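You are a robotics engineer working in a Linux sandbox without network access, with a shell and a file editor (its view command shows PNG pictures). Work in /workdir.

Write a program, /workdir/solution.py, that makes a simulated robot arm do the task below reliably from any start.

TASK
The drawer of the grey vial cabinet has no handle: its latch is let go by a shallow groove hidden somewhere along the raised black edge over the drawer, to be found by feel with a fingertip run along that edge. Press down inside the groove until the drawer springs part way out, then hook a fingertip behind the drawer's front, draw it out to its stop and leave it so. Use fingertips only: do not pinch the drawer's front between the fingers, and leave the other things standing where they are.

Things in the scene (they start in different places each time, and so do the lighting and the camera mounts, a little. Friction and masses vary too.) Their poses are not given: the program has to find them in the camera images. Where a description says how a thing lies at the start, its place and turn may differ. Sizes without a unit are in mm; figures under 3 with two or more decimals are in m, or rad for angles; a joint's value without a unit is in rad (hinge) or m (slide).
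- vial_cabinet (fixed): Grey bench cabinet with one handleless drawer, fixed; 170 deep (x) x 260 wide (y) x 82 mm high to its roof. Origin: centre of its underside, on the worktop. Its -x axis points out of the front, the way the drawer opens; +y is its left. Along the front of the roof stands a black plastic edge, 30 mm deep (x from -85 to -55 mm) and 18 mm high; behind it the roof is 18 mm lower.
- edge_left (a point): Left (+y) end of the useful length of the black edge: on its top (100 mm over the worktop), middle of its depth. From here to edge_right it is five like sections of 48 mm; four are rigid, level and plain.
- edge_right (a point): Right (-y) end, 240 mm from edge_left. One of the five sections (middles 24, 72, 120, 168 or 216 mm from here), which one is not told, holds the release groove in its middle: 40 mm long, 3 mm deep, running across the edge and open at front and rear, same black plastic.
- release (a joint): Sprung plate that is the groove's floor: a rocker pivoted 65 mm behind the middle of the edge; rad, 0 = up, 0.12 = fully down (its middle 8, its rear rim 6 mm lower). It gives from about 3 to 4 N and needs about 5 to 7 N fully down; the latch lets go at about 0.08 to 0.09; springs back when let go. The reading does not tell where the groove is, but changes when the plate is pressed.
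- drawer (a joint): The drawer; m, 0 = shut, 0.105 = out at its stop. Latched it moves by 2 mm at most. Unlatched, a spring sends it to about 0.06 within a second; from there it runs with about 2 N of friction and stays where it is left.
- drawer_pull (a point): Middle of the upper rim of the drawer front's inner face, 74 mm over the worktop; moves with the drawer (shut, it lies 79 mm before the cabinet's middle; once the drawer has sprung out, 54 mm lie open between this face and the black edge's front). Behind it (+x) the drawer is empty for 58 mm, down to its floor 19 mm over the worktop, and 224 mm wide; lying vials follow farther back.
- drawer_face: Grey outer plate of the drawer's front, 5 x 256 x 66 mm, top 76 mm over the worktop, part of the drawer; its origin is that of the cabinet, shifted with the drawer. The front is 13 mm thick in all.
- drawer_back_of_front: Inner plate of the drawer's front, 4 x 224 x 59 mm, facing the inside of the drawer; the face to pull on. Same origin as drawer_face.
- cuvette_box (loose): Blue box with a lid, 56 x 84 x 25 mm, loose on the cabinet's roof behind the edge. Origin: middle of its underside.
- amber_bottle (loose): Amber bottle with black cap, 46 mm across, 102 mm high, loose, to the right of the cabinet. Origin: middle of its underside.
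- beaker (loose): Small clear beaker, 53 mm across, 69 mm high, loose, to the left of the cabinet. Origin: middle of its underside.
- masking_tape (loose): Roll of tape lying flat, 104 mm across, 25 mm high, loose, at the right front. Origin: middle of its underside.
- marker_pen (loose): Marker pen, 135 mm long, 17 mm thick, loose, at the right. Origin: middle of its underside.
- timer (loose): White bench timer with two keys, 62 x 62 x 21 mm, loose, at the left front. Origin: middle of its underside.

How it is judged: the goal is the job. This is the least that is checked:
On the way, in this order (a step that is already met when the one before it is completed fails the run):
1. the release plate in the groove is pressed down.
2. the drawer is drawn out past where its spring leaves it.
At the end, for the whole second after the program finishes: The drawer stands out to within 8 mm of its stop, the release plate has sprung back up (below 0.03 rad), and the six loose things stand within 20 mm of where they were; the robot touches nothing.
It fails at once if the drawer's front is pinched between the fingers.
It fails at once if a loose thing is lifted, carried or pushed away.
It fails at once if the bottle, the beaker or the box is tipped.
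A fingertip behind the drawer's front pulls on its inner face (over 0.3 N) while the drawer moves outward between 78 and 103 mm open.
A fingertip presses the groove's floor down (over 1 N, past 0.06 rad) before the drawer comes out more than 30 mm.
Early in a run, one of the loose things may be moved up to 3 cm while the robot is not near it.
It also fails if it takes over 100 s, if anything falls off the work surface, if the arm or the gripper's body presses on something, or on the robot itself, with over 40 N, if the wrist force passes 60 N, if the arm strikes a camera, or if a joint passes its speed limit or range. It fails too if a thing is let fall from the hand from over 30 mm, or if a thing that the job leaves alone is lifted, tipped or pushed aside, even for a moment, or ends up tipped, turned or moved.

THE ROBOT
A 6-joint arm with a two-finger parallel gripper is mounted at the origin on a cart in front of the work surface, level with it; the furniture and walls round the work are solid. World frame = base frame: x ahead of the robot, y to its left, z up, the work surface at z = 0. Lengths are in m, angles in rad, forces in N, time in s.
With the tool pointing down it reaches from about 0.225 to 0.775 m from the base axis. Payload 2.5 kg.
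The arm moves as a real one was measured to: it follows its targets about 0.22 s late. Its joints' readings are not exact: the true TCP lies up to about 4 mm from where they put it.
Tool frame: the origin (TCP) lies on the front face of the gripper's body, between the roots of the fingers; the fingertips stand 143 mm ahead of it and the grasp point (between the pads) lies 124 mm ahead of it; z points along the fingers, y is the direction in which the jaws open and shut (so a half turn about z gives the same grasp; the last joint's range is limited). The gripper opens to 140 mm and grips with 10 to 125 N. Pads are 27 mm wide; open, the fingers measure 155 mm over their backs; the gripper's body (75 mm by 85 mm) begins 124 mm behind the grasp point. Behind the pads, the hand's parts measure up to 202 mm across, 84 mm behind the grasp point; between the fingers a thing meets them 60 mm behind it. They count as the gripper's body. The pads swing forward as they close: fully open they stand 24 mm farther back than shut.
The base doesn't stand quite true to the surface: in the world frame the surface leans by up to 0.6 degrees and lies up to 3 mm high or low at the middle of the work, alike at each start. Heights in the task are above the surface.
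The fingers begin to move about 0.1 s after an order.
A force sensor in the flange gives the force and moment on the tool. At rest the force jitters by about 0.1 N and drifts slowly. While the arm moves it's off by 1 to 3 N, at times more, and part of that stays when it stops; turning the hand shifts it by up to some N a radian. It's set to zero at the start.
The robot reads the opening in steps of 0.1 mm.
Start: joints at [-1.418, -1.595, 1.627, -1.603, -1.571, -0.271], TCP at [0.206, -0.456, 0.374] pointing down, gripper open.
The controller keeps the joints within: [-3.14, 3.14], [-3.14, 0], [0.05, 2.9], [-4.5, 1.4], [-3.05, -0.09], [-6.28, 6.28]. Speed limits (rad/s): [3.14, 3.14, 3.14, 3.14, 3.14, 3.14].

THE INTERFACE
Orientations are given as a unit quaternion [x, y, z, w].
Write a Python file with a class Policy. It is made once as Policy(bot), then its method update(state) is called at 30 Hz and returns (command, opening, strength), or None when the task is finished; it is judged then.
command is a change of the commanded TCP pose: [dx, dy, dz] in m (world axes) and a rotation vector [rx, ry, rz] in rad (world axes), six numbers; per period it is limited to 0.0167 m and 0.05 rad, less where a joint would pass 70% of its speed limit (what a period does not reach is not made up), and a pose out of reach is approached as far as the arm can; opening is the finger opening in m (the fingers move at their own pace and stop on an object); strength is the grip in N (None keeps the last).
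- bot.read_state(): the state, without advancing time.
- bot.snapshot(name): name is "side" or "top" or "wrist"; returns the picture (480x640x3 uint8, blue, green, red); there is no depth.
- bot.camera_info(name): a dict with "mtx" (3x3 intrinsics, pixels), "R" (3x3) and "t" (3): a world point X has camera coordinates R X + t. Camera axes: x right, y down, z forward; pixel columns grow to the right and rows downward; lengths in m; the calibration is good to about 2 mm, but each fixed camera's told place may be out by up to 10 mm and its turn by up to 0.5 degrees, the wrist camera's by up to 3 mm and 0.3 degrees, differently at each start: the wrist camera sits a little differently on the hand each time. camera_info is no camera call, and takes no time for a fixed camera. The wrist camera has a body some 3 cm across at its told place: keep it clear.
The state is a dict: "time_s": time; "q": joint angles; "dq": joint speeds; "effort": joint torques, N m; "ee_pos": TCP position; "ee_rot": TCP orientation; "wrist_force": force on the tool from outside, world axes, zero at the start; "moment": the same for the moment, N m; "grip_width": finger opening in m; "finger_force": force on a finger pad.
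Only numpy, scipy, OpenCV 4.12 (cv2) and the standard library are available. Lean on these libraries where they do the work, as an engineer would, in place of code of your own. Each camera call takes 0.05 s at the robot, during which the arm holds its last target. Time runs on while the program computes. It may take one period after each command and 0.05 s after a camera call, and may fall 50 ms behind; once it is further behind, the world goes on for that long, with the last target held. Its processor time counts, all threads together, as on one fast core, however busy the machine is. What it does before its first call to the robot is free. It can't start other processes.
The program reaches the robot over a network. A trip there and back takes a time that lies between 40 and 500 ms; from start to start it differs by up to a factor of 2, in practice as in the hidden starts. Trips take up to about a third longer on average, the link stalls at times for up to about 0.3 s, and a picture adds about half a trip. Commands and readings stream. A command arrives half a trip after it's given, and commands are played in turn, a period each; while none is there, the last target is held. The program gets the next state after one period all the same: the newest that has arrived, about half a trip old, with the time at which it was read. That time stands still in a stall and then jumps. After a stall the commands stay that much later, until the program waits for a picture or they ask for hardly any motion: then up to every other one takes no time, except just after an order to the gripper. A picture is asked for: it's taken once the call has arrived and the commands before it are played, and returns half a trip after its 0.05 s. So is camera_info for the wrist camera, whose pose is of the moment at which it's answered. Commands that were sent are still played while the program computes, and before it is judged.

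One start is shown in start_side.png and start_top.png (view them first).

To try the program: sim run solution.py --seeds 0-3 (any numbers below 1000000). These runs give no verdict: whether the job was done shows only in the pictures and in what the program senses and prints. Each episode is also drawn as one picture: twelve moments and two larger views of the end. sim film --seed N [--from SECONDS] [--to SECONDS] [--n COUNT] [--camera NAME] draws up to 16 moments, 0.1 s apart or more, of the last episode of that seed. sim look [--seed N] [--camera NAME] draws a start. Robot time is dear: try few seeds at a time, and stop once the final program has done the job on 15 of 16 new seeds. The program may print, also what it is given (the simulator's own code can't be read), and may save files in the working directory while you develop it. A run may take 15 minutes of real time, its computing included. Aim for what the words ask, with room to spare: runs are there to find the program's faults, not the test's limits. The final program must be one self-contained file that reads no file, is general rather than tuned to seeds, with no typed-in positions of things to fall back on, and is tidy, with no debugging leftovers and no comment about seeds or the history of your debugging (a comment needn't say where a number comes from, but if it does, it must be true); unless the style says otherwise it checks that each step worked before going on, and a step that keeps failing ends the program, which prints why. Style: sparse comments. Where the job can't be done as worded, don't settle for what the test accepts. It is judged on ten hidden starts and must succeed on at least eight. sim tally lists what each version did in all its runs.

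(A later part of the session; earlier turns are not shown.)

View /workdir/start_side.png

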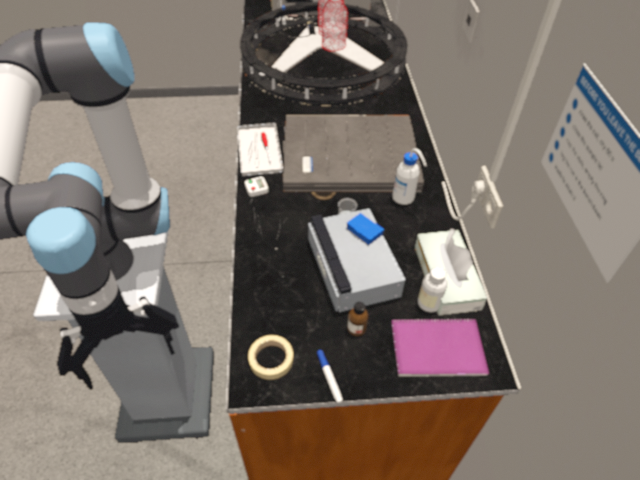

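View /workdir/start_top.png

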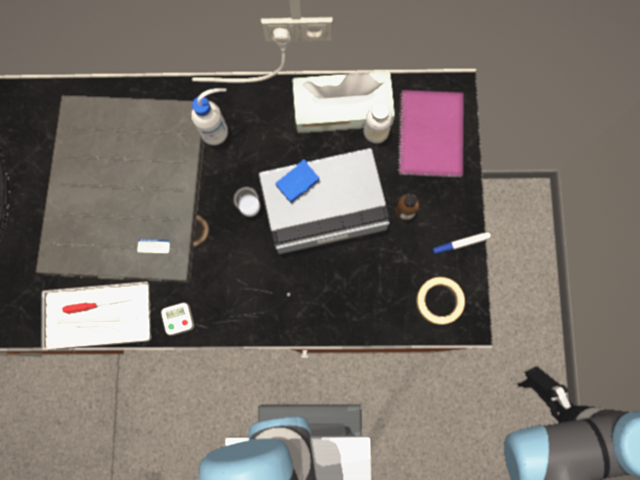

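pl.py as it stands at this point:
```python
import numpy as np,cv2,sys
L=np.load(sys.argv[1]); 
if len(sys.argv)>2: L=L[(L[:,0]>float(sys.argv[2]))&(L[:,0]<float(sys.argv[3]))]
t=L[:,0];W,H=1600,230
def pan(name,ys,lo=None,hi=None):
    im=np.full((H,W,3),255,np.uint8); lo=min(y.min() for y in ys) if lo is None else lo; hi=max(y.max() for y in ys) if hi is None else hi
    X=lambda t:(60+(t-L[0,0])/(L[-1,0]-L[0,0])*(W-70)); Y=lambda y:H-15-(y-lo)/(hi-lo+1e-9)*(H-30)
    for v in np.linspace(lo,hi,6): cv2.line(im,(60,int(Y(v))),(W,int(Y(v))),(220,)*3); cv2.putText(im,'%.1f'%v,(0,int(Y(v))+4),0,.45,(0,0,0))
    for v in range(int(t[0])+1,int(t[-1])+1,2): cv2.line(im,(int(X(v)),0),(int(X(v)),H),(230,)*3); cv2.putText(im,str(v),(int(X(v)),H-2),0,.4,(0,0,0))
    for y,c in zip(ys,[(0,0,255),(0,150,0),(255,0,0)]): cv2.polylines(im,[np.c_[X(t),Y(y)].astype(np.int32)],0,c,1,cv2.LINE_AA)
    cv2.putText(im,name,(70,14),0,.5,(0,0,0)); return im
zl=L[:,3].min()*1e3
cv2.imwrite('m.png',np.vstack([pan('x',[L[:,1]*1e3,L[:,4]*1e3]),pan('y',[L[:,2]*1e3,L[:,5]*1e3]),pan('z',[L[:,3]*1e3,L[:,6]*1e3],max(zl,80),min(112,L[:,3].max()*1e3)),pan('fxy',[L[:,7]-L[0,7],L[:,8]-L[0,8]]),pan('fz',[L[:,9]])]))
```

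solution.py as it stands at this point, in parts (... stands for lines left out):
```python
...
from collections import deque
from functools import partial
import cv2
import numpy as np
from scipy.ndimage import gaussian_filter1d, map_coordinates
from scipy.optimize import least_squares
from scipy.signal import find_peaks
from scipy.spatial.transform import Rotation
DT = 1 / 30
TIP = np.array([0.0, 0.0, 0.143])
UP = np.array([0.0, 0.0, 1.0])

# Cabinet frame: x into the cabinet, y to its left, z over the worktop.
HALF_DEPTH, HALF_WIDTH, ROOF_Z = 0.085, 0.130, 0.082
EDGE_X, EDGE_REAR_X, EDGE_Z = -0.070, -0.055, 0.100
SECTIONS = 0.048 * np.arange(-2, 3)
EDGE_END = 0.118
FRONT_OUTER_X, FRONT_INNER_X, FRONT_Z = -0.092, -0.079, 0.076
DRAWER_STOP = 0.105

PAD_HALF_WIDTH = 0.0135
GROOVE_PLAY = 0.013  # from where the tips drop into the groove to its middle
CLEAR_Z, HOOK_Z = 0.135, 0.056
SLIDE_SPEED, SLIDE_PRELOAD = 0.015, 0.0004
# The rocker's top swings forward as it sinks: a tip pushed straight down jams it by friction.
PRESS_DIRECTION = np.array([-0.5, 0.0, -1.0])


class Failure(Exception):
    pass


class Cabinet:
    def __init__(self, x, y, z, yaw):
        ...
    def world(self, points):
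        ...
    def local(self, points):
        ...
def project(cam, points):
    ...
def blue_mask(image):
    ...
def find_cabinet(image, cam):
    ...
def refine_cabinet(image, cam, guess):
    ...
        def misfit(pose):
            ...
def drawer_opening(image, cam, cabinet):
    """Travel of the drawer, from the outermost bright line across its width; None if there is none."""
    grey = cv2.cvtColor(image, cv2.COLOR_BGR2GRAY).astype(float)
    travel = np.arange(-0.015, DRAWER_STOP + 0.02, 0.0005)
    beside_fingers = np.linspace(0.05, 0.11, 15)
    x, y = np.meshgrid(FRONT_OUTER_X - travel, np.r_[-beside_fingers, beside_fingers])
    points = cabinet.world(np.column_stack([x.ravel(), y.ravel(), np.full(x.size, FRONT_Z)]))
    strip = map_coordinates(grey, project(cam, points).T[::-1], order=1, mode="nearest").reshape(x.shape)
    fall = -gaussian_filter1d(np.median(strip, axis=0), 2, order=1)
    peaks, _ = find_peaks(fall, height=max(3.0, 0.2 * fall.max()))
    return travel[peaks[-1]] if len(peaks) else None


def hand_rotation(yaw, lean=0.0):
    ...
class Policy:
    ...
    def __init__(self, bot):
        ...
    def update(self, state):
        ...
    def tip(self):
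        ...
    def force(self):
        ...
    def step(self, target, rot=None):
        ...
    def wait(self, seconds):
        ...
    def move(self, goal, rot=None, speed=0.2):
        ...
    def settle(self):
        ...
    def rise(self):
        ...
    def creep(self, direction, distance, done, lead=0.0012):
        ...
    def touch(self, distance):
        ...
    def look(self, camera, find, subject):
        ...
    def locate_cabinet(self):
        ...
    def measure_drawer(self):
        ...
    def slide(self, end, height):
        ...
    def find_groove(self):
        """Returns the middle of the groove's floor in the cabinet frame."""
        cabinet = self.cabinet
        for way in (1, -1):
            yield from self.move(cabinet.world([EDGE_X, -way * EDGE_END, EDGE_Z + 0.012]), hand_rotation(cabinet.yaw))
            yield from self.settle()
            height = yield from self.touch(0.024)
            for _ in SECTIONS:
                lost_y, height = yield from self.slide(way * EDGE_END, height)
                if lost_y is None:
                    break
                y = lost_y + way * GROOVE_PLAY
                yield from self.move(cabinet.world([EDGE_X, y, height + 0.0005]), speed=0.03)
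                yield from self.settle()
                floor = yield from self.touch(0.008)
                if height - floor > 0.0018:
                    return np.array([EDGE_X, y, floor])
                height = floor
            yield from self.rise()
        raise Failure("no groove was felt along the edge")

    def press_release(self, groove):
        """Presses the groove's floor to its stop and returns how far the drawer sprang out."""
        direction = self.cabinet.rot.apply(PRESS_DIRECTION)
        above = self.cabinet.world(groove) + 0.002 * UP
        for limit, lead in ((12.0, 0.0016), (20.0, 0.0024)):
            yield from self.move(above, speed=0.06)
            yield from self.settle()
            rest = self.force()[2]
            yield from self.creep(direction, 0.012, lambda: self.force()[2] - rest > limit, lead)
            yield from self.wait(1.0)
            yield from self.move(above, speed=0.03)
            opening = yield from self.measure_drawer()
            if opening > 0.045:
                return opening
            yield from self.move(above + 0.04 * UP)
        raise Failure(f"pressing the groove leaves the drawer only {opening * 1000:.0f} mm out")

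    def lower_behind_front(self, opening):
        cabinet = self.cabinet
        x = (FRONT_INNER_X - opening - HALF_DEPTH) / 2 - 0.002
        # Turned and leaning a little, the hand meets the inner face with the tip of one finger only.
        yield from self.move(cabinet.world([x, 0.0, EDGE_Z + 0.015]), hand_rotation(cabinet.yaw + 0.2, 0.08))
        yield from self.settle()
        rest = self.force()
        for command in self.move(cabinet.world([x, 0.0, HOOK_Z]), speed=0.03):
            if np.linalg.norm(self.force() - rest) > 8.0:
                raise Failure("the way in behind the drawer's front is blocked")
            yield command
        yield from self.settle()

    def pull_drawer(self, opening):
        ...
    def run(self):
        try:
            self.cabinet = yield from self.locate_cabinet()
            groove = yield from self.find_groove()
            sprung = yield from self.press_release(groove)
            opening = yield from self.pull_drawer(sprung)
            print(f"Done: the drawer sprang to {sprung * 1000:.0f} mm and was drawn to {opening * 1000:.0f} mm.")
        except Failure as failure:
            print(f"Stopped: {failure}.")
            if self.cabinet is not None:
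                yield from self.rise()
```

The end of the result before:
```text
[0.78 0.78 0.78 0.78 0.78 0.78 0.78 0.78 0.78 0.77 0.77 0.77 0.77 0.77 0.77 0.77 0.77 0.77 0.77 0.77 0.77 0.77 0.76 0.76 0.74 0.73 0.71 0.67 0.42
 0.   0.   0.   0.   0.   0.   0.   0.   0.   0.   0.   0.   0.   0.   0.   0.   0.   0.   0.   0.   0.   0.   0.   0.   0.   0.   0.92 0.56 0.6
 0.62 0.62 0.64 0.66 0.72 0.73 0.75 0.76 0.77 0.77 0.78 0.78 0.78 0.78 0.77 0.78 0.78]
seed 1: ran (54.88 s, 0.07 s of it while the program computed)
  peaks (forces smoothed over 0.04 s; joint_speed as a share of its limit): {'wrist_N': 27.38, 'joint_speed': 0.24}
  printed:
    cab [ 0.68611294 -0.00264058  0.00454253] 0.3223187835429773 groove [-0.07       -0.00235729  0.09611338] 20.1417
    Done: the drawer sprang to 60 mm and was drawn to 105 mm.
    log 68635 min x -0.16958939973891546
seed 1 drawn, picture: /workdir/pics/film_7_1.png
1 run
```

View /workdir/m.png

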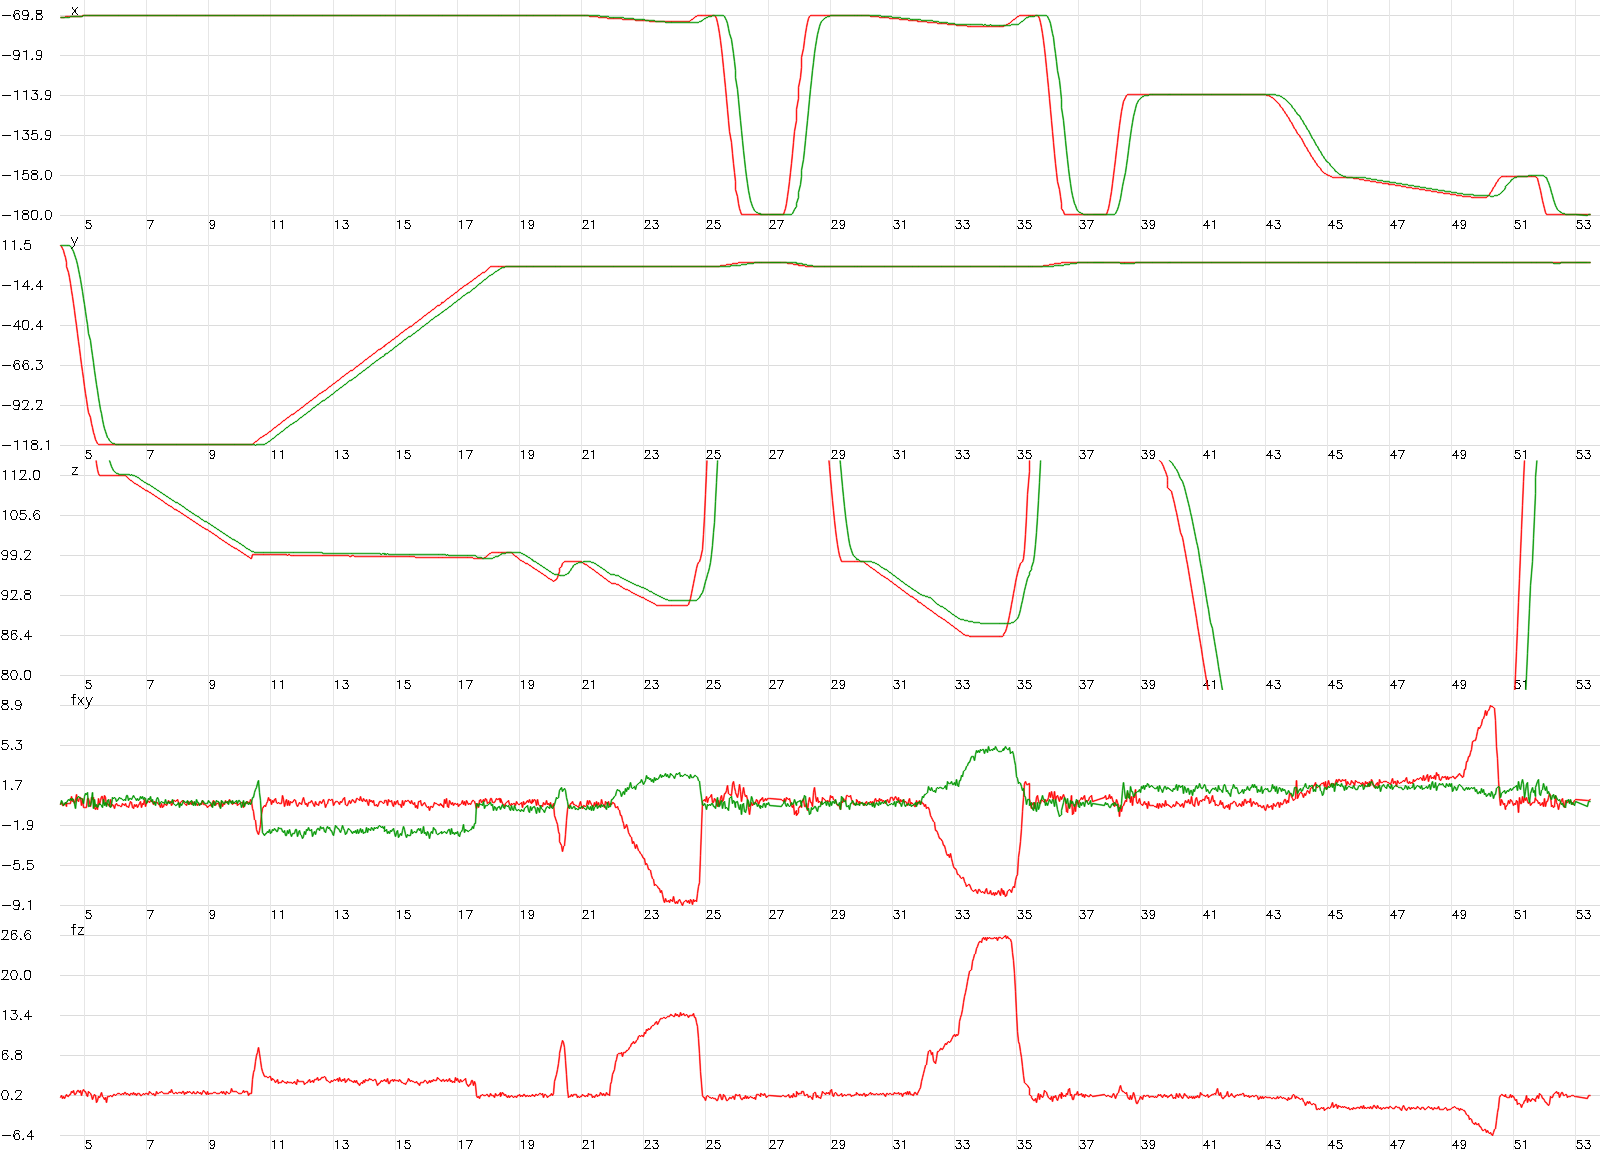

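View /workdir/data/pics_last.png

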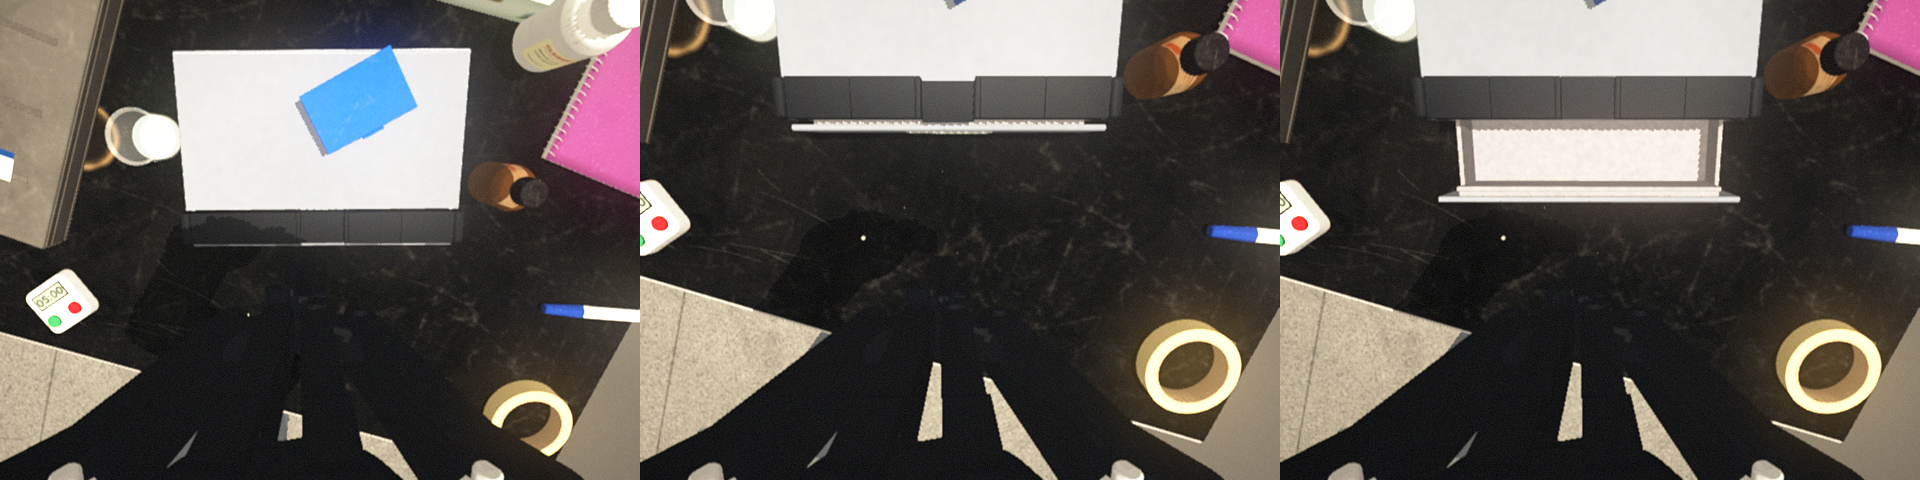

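```bash
cd /workdir; sed -i 's/np.array(\[-0.5, 0.0, -1.0\])/np.array([-0.75, 0.0, -1.0])/; s/((12.0, 0.0016), (20.0, 0.0024))/((15.0, 0.002), (22.0, 0.0028))/; s/self.creep(direction, 0.012,/self.creep(direction, 0.014,/' solution.py
cat solution.py dbg_tail.py > dbg.py; sim run dbg.py --seeds 1-4; python3 pl.py data/log_68635.npy
```

View /workdir/m.png

```text
seed 1: ran (48.18 s, 0.07 s of it while the program computed)
  peaks (forces smoothed over 0.04 s; joint_speed as a share of its limit): {'wrist_N': 14.91, 'joint_speed': 0.24}
  printed:
    cab [ 0.68611294 -0.00264058  0.00454253] 0.3223187835429773 groove [-0.07       -0.00235729  0.09611338] 20.1417
    Done: the drawer sprang to 60 mm and was drawn to 105 mm.
    log 68635 min x -0.169614614398919
seed 2: ran (51.43 s, 0.08 s of it while the program computed)
  peaks (forces smoothed over 0.04 s; joint_speed as a share of its limit): {'wrist_N': 14.15, 'joint_speed': 0.25}
  printed:
    cab [0.65481377 0.00236182 0.00335982] -0.1333615809486496 groove [-0.07        0.04892058  0.09689771] 23.3917
    Done: the drawer sprang to 60 mm and was drawn to 105 mm.
    log 67770 min x -0.1690281039725988
seed 3: ran (44.63 s, 0.08 s of it while the program computed)
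  peaks (forces smoothed over 0.04 s; joint_speed as a share of its limit): {'wrist_N': 17.93, 'joint_speed': 0.25}
  printed:
    cab [ 0.59564526 -0.04203363  0.00466622] -0.1634097699297875 groove [-0.07       -0.00081531  0.09529253] 19.3
    Done: the drawer sprang to 60 mm and was drawn to 105 mm.
    log 45049 min x -0.17099888841623606
seed 4: ran (41.43 s, 0.08 s of it while the program computed)
  peaks (forces smoothed over 0.04 s; joint_speed as a share of its limit): {'wrist_N': 16.77, 'joint_speed': 0.25}
  printed:
    cab [ 0.64271472 -0.0631316   0.00144054] -0.3312107028669445 groove [-0.07       -0.0483927   0.09889008] 15.725
    Done: the drawer sprang to 60 mm and was drawn to 105 mm.
    log 70319 min x -0.17134093989054108
seed 1 drawn, picture: /workdir/pics/film_11_1.png
seed 2 drawn, picture: /workdir/pics/film_11_2.png
seed 3 drawn, picture: /workdir/pics/film_11_3.png
seed 4 drawn, picture: /workdir/pics/film_11_4.png
4 run
```

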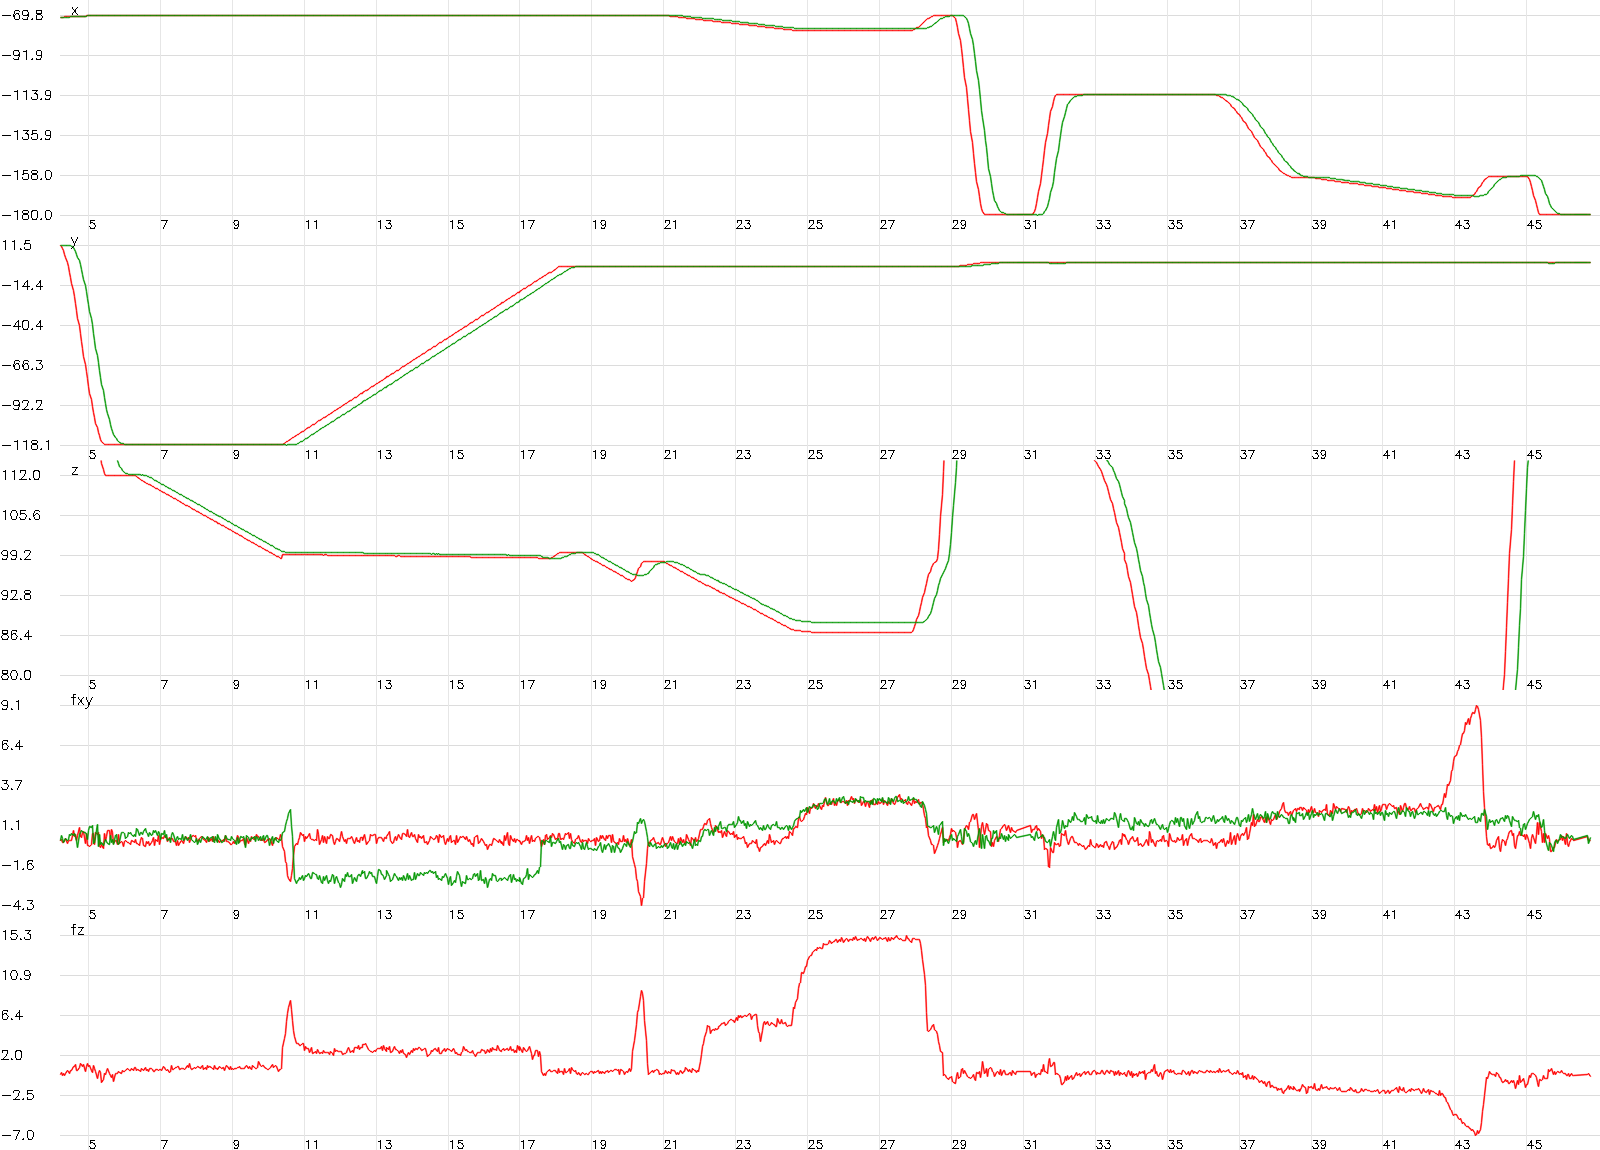

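View /workdir/pics/film_11_4.png

```bash
cd /workdir; f=$(sim film --seed 4 --from 26 --to 41.3 --n 9 --camera wrist | grep -o '/workdir.*png'); cp $f m.png
```

View /workdir/m.png

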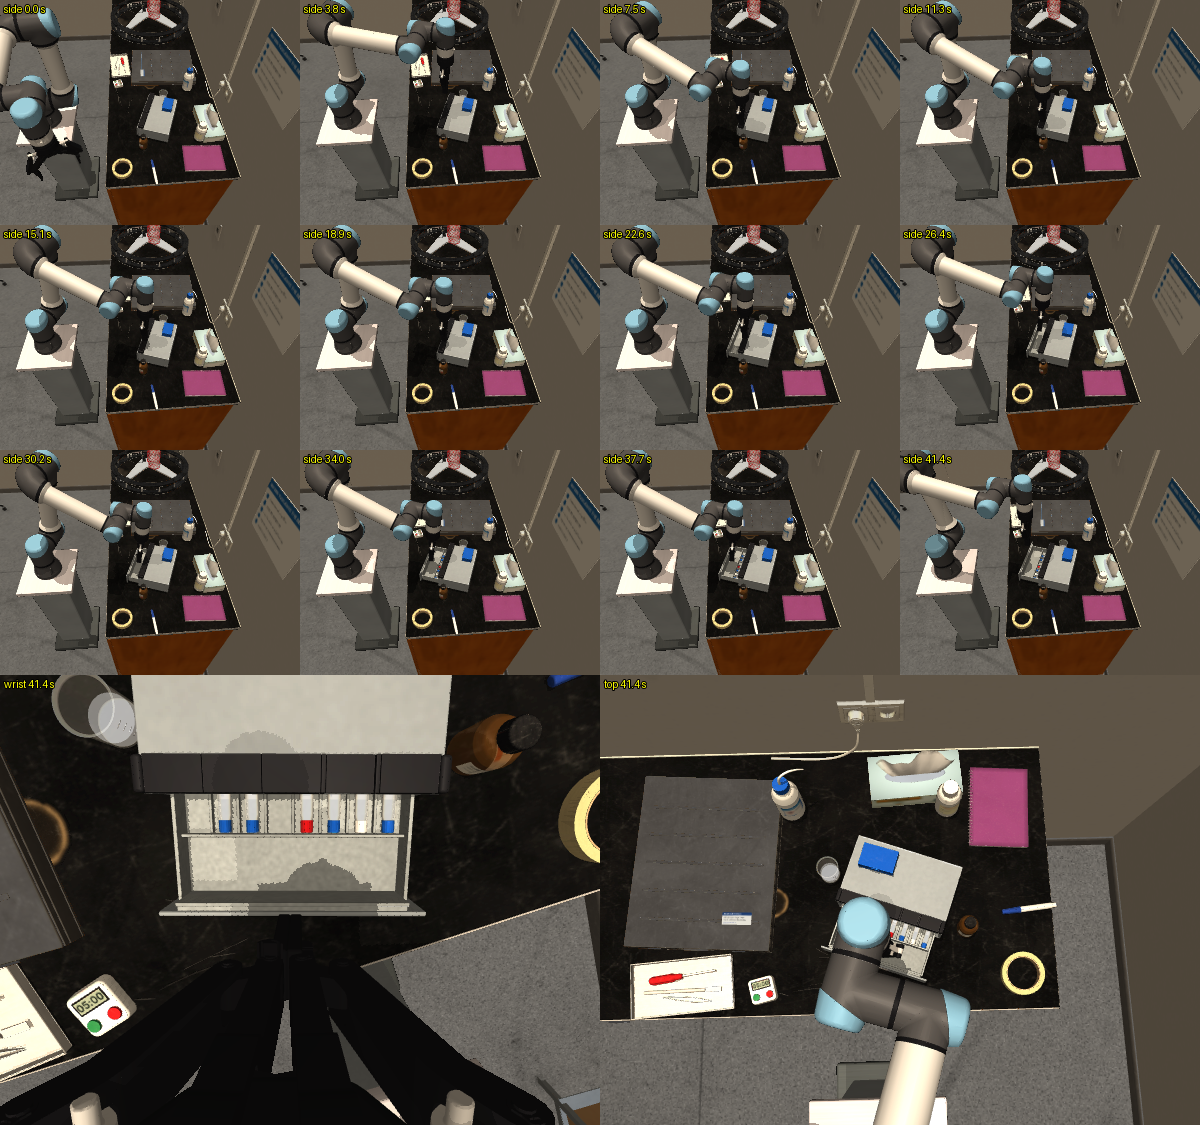

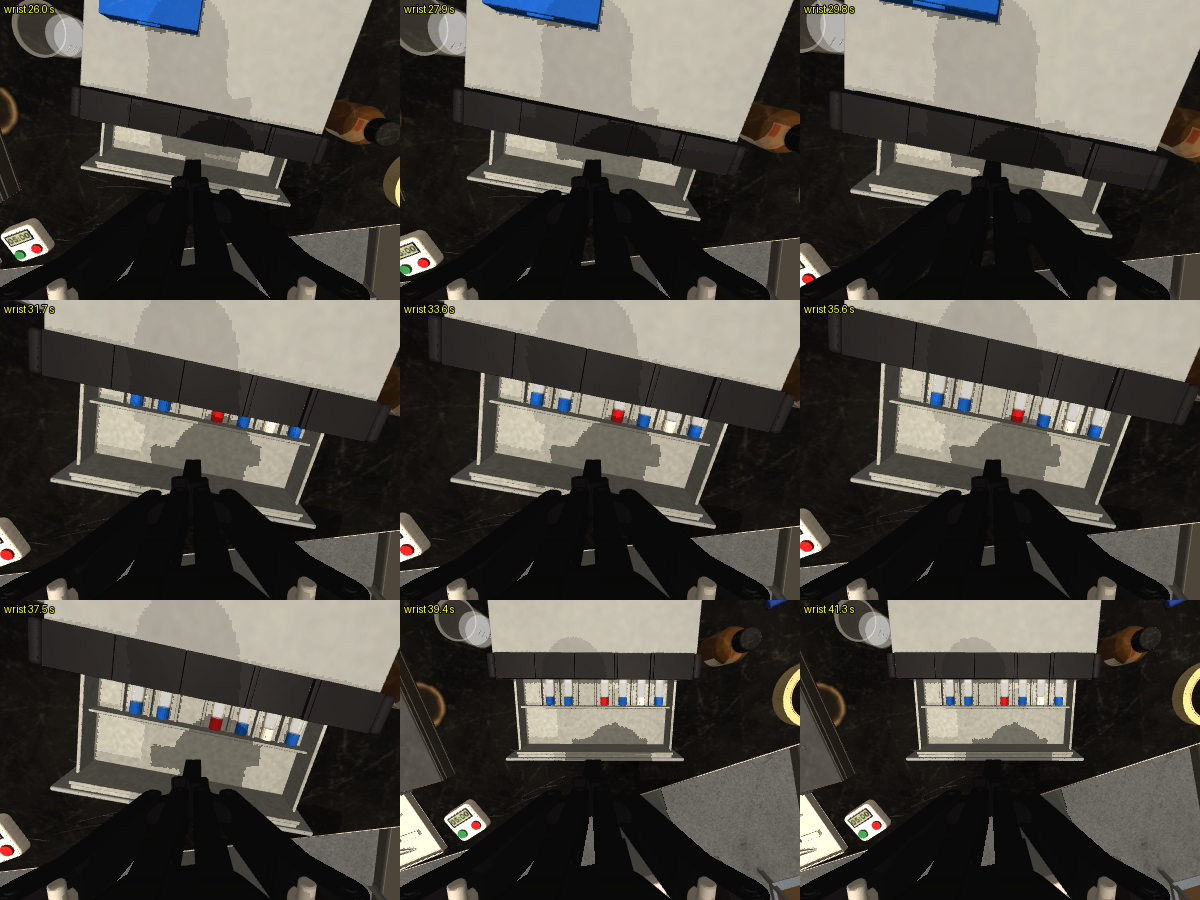

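```bash
cd /workdir; python3 - <<'E'
s=open('solution.py').read()
def rep(a,b):
    global s
    assert s.count(a)==1,a
    s=s.replace(a,b)
rep("np.median(strip, axis=0)","np.percentile(strip, 35, axis=0)")
rep("(15.0, 0.002)","(13.0, 0.002)")
rep("        x = (FRONT_INNER_X - opening - HALF_DEPTH) / 2 - 0.002\n","        face = FRONT_INNER_X - opening\n        x = face + min((-HALF_DEPTH - face) / 2 - 0.002, 0.025)\n")
rep("SECTIONS = 0.048 * np.arange(-2, 3)\n","")
rep("for _ in SECTIONS:","for _ in range(5):")
rep("""            sprung = yield from self.press""","""            print(f"Groove felt at y = {groove[1] * 1000:.0f} mm along the edge.")
            sprung = yield from self.press""")
open('solution.py','w').write(s)
E
sim run solution.py --seeds 100-107
```

```text
seed 100: ran (39.98 s, 0.08 s of it while the program computed)
  peaks (forces smoothed over 0.04 s; joint_speed as a share of its limit): {'wrist_N': 13.76, 'joint_speed': 0.24}
  printed:
    Groove felt at y = -97 mm along the edge.
    Done: the drawer sprang to 59 mm and was drawn to 105 mm.
seed 101: ran (43.09 s, 0.08 s of it while the program computed)
  peaks (forces smoothed over 0.04 s; joint_speed as a share of its limit): {'wrist_N': 13.93, 'joint_speed': 0.24}
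  printed:
    Groove felt at y = -48 mm along the edge.
    Done: the drawer sprang to 60 mm and was drawn to 104 mm.
seed 102: ran (47.87 s, 0.08 s of it while the program computed)
  peaks (forces smoothed over 0.04 s; joint_speed as a share of its limit): {'wrist_N': 14.71, 'joint_speed': 0.23}
  printed:
    Groove felt at y = 48 mm along the edge.
    Done: the drawer sprang to 60 mm and was drawn to 104 mm.
seed 103: ran (43.01 s, 0.07 s of it while the program computed)
  peaks (forces smoothed over 0.04 s; joint_speed as a share of its limit): {'wrist_N': 13.72, 'joint_speed': 0.24}
  printed:
    Groove felt at y = -47 mm along the edge.
    Done: the drawer sprang to 60 mm and was drawn to 105 mm.
seed 104: ran (46.85 s, 0.09 s of it while the program computed)
  peaks (forces smoothed over 0.04 s; joint_speed as a share of its limit): {'wrist_N': 14.01, 'joint_speed': 0.24}
  printed:
    Groove felt at y = -0 mm along the edge.
    Done: the drawer sprang to 60 mm and was drawn to 104 mm.
seed 105: ran (49.13 s, 0.07 s of it while the program computed)
  peaks (forces smoothed over 0.04 s; joint_speed as a share of its limit): {'wrist_N': 16.68, 'joint_speed': 0.25}
  printed:
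    Groove felt at y = 51 mm along the edge.
    Done: the drawer sprang to 60 mm and was drawn to 105 mm.
seed 106: ran (46.74 s, 0.07 s of it while the program computed)
  peaks (forces smoothed over 0.04 s; joint_speed as a share of its limit): {'wrist_N': 14.5, 'joint_speed': 0.23}
  printed:
    Groove felt at y = -1 mm along the edge.
    Done: the drawer sprang to 60 mm and was drawn to 105 mm.
seed 107: ran (38.09 s, 0.08 s of it while the program computed)
  peaks (forces smoothed over 0.04 s; joint_speed as a share of its limit): {'wrist_N': 14.52, 'joint_speed': 0.23}
  printed:
    Groove felt at y = -97 mm along the edge.
    Done: the drawer sprang to 60 mm and was drawn to 104 mm.
seed 100 drawn, picture: /workdir/pics/film_19_100.png
seed 101 drawn, picture: /workdir/pics/film_19_101.png
seed 102 drawn, picture: /workdir/pics/film_19_102.png
seed 103 drawn, picture: /workdir/pics/film_19_103.png
seed 104 drawn, picture: /workdir/pics/film_19_104.png
seed 105 drawn, picture: /workdir/pics/film_19_105.png
seed 106 drawn, picture: /workdir/pics/film_19_106.png
seed 107 drawn, picture: /workdir/pics/film_19_107.png
8 run
```

```bash
cd /workdir; sim run solution.py --seeds 108-115 | grep -v drawn,; python3 -c "
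import cv2,glob,numpy as np
F=[cv2.imread(glob.glob(f'pics/film_*_{s}.png')[0]) for s in range(100,116)]
T=[np.hstack([f[:225,:300],f[450:675,900:],cv2.resize(f[675:,:600],(300,225),interpolation=cv2.INTER_AREA)]) for f in F]
cv2.imwrite('m.png',np.vstack([np.hstack(T[i:i+2]) for i in range(0,8,2)]))
cv2.imwrite('m2.png',np.vstack([np.hstack(T[i:i+2]) for i in range(8,16,2)]))"; sim tally
```

View /workdir/m.png

View /workdir/m2.png

```text
seed 108: ran (46.68 s, 0.08 s of it while the program computed)
  peaks (forces smoothed over 0.04 s; joint_speed as a share of its limit): {'wrist_N': 13.01, 'joint_speed': 0.23}
  printed:
    Groove felt at y = -1 mm along the edge.
    Done: the drawer sprang to 60 mm and was drawn to 105 mm.
seed 109: ran (41.05 s, 0.08 s of it while the program computed)
  peaks (forces smoothed over 0.04 s; joint_speed as a share of its limit): {'wrist_N': 15.78, 'joint_speed': 0.24}
  printed:
    Groove felt at y = -93 mm along the edge.
    Done: the drawer sprang to 60 mm and was drawn to 105 mm.
seed 110: ran (45.1 s, 0.07 s of it while the program computed)
  peaks (forces smoothed over 0.04 s; joint_speed as a share of its limit): {'wrist_N': 13.14, 'joint_speed': 0.23}
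  printed:
    Groove felt at y = -0 mm along the edge.
    Done: the drawer sprang to 60 mm and was drawn to 104 mm.
seed 111: ran (52.23 s, 0.08 s of it while the program computed)
  peaks (forces smoothed over 0.04 s; joint_speed as a share of its limit): {'wrist_N': 17.72, 'joint_speed': 0.24}
  printed:
    Groove felt at y = 97 mm along the edge.
    Done: the drawer sprang to 60 mm and was drawn to 105 mm.
seed 112: ran (44.03 s, 0.07 s of it while the program computed)
  peaks (forces smoothed over 0.04 s; joint_speed as a share of its limit): {'wrist_N': 17.66, 'joint_speed': 0.26}
  printed:
    Groove felt at y = -47 mm along the edge.
    Done: the drawer sprang to 60 mm and was drawn to 105 mm.
seed 113: ran (44.07 s, 0.07 s of it while the program computed)
  peaks (forces smoothed over 0.04 s; joint_speed as a share of its limit): {'wrist_N': 19.66, 'joint_speed': 0.26}
  printed:
    Groove felt at y = -46 mm along the edge.
    Done: the drawer sprang to 60 mm and was drawn to 105 mm.
seed 114: ran (39.74 s, 0.09 s of it while the program computed)
  peaks (forces smoothed over 0.04 s; joint_speed as a share of its limit): {'wrist_N': 15.04, 'joint_speed': 0.24}
  printed:
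    Groove felt at y = -96 mm along the edge.
    Done: the drawer sprang to 60 mm and was drawn to 105 mm.
seed 115: ran (49.84 s, 0.09 s of it while the program computed)
  peaks (forces smoothed over 0.04 s; joint_speed as a share of its limit): {'wrist_N': 18.61, 'joint_speed': 0.21}
  printed:
    Groove felt at y = 48 mm along the edge.
    Done: the drawer sprang to 60 mm and was drawn to 105 mm.
8 run
version 1, p0.py: 2 runs, on seeds 1-2; peak wrist force 0 N, highest fall 0 mm, largest shift of a thing to be left alone 0 mm
version 2, p1.py: 2 runs, on seeds 1-2; peak wrist force 1 N, highest fall 0 mm, largest shift of a thing to be left alone 0 mm
version 3, p2.py: 1 runs, on seeds 1; peak wrist force 10 N, highest fall 0 mm, largest shift of a thing to be left alone 0 mm
version 4, p3.py: 1 runs, on seeds 1; peak wrist force 25 N, highest fall 0 mm, largest shift of a thing to be left alone 0 mm
version 5, dbg.py: 1 runs, on seeds 1; peak wrist force 27 N, highest fall 0 mm, largest shift of a thing to be left alone 0 mm
version 6, dbg.py: 4 runs, on seeds 1-4; peak wrist force 18 N, highest fall 0 mm, largest shift of a thing to be left alone 0 mm
version 7, solution.py as it stands: 16 runs, on seeds 100-115; peak wrist force 20 N, highest fall 0 mm, largest shift of a thing to be left alone 0 mm
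```

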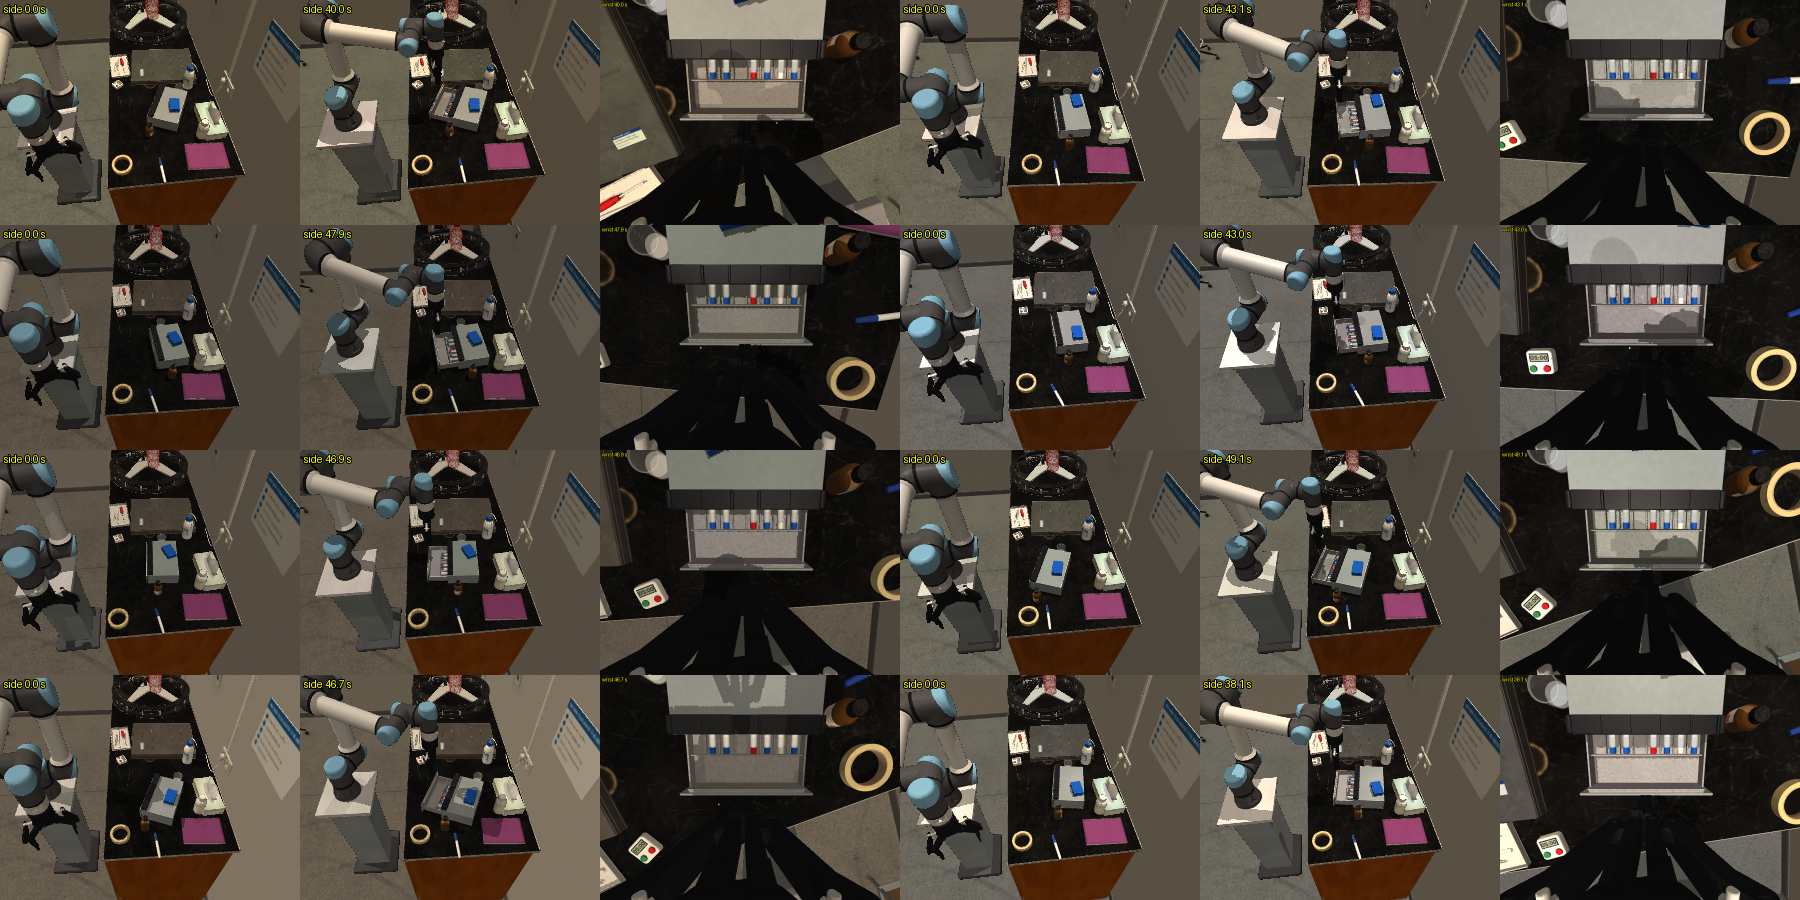

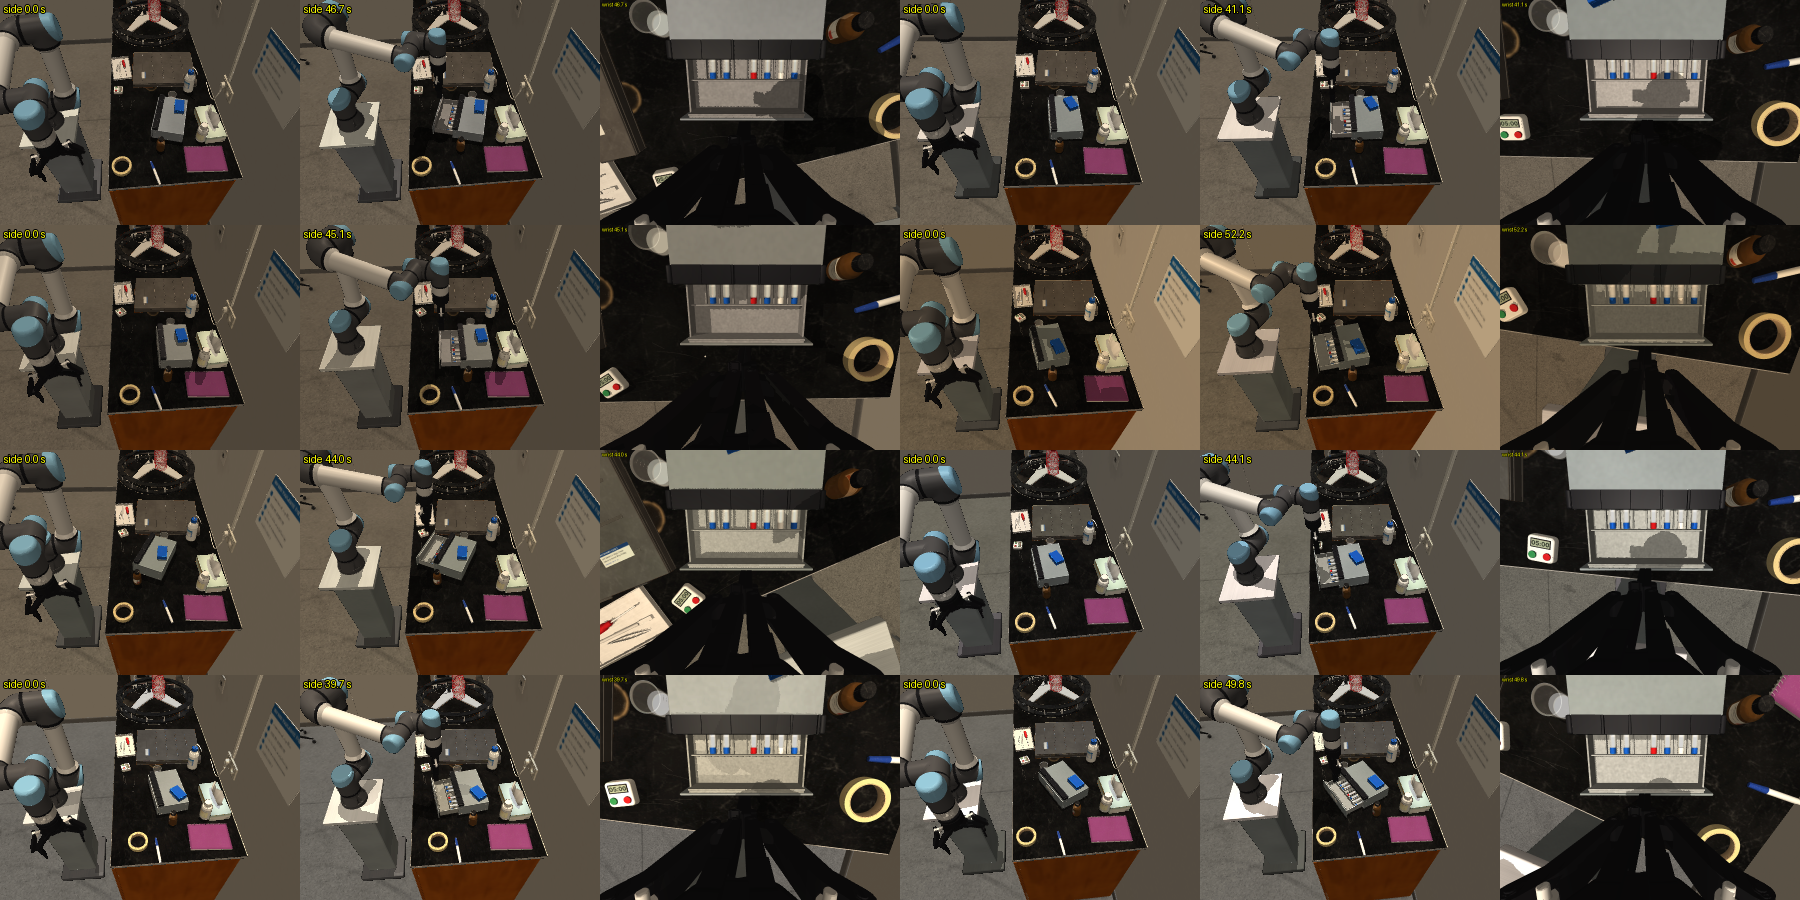

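```bash
cd /workdir; rm -rf p[0-3].py base.py t.py pl.py dbg.py dbg_tail.py m.png m2.png data __pycache__; sed -n 1,36p solution.py; grep -n "print\|open(\|#" solution.py; wc -l solution.py; sim tally | tail -1
```

```text
"""Opens the handleless drawer of the vial cabinet with the tips of the shut fingers."""
from collections import deque
from functools import partial

import cv2
import numpy as np
from scipy.ndimage import gaussian_filter1d, map_coordinates
from scipy.optimize import least_squares
from scipy.signal import find_peaks
from scipy.spatial.transform import Rotation

DT = 1 / 30
TIP = np.array([0.0, 0.0, 0.143])
UP = np.array([0.0, 0.0, 1.0])

# Cabinet frame: x into the cabinet, y to its left, z over the worktop.
HALF_DEPTH, HALF_WIDTH, ROOF_Z = 0.085, 0.130, 0.082
EDGE_X, EDGE_REAR_X, EDGE_Z = -0.070, -0.055, 0.100
EDGE_END = 0.118
FRONT_OUTER_X, FRONT_INNER_X, FRONT_Z = -0.092, -0.079, 0.076
DRAWER_STOP = 0.105

PAD_HALF_WIDTH = 0.0135
GROOVE_PLAY = 0.013  # from where the tips drop into the groove to its middle
CLEAR_Z, HOOK_Z = 0.135, 0.056
SLIDE_SPEED, SLIDE_PRELOAD = 0.015, 0.0004
# The rocker's top swings forward as it sinks: a tip pushed straight down jams it by friction.
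PRESS_DIRECTION = np.array([-0.75, 0.0, -1.0])


class Failure(Exception):
    pass


class Cabinet:
    def __init__(self, x, y, z, yaw):
16:# Cabinet frame: x into the cabinet, y to its left, z over the worktop.
24:GROOVE_PLAY = 0.013  # from where the tips drop into the groove to its middle
27:# The rocker's top swings forward as it sinks: a tip pushed straight down jams it by friction.
302:        # Turned and leaning a little, the hand meets the inner face with the tip of one finger only.
332:            print(f"Groove felt at y = {groove[1] * 1000:.0f} mm along the edge.")
335:            print(f"Done: the drawer sprang to {sprung * 1000:.0f} mm and was drawn to {opening * 1000:.0f} mm.")
337:            print(f"Stopped: {failure}.")
339 solution.py
version 7, solution.py as it stands: 16 runs, on seeds 100-115; peak wrist force 20 N, highest fall 0 mm, largest shift of a thing to be left alone 0 mm
```

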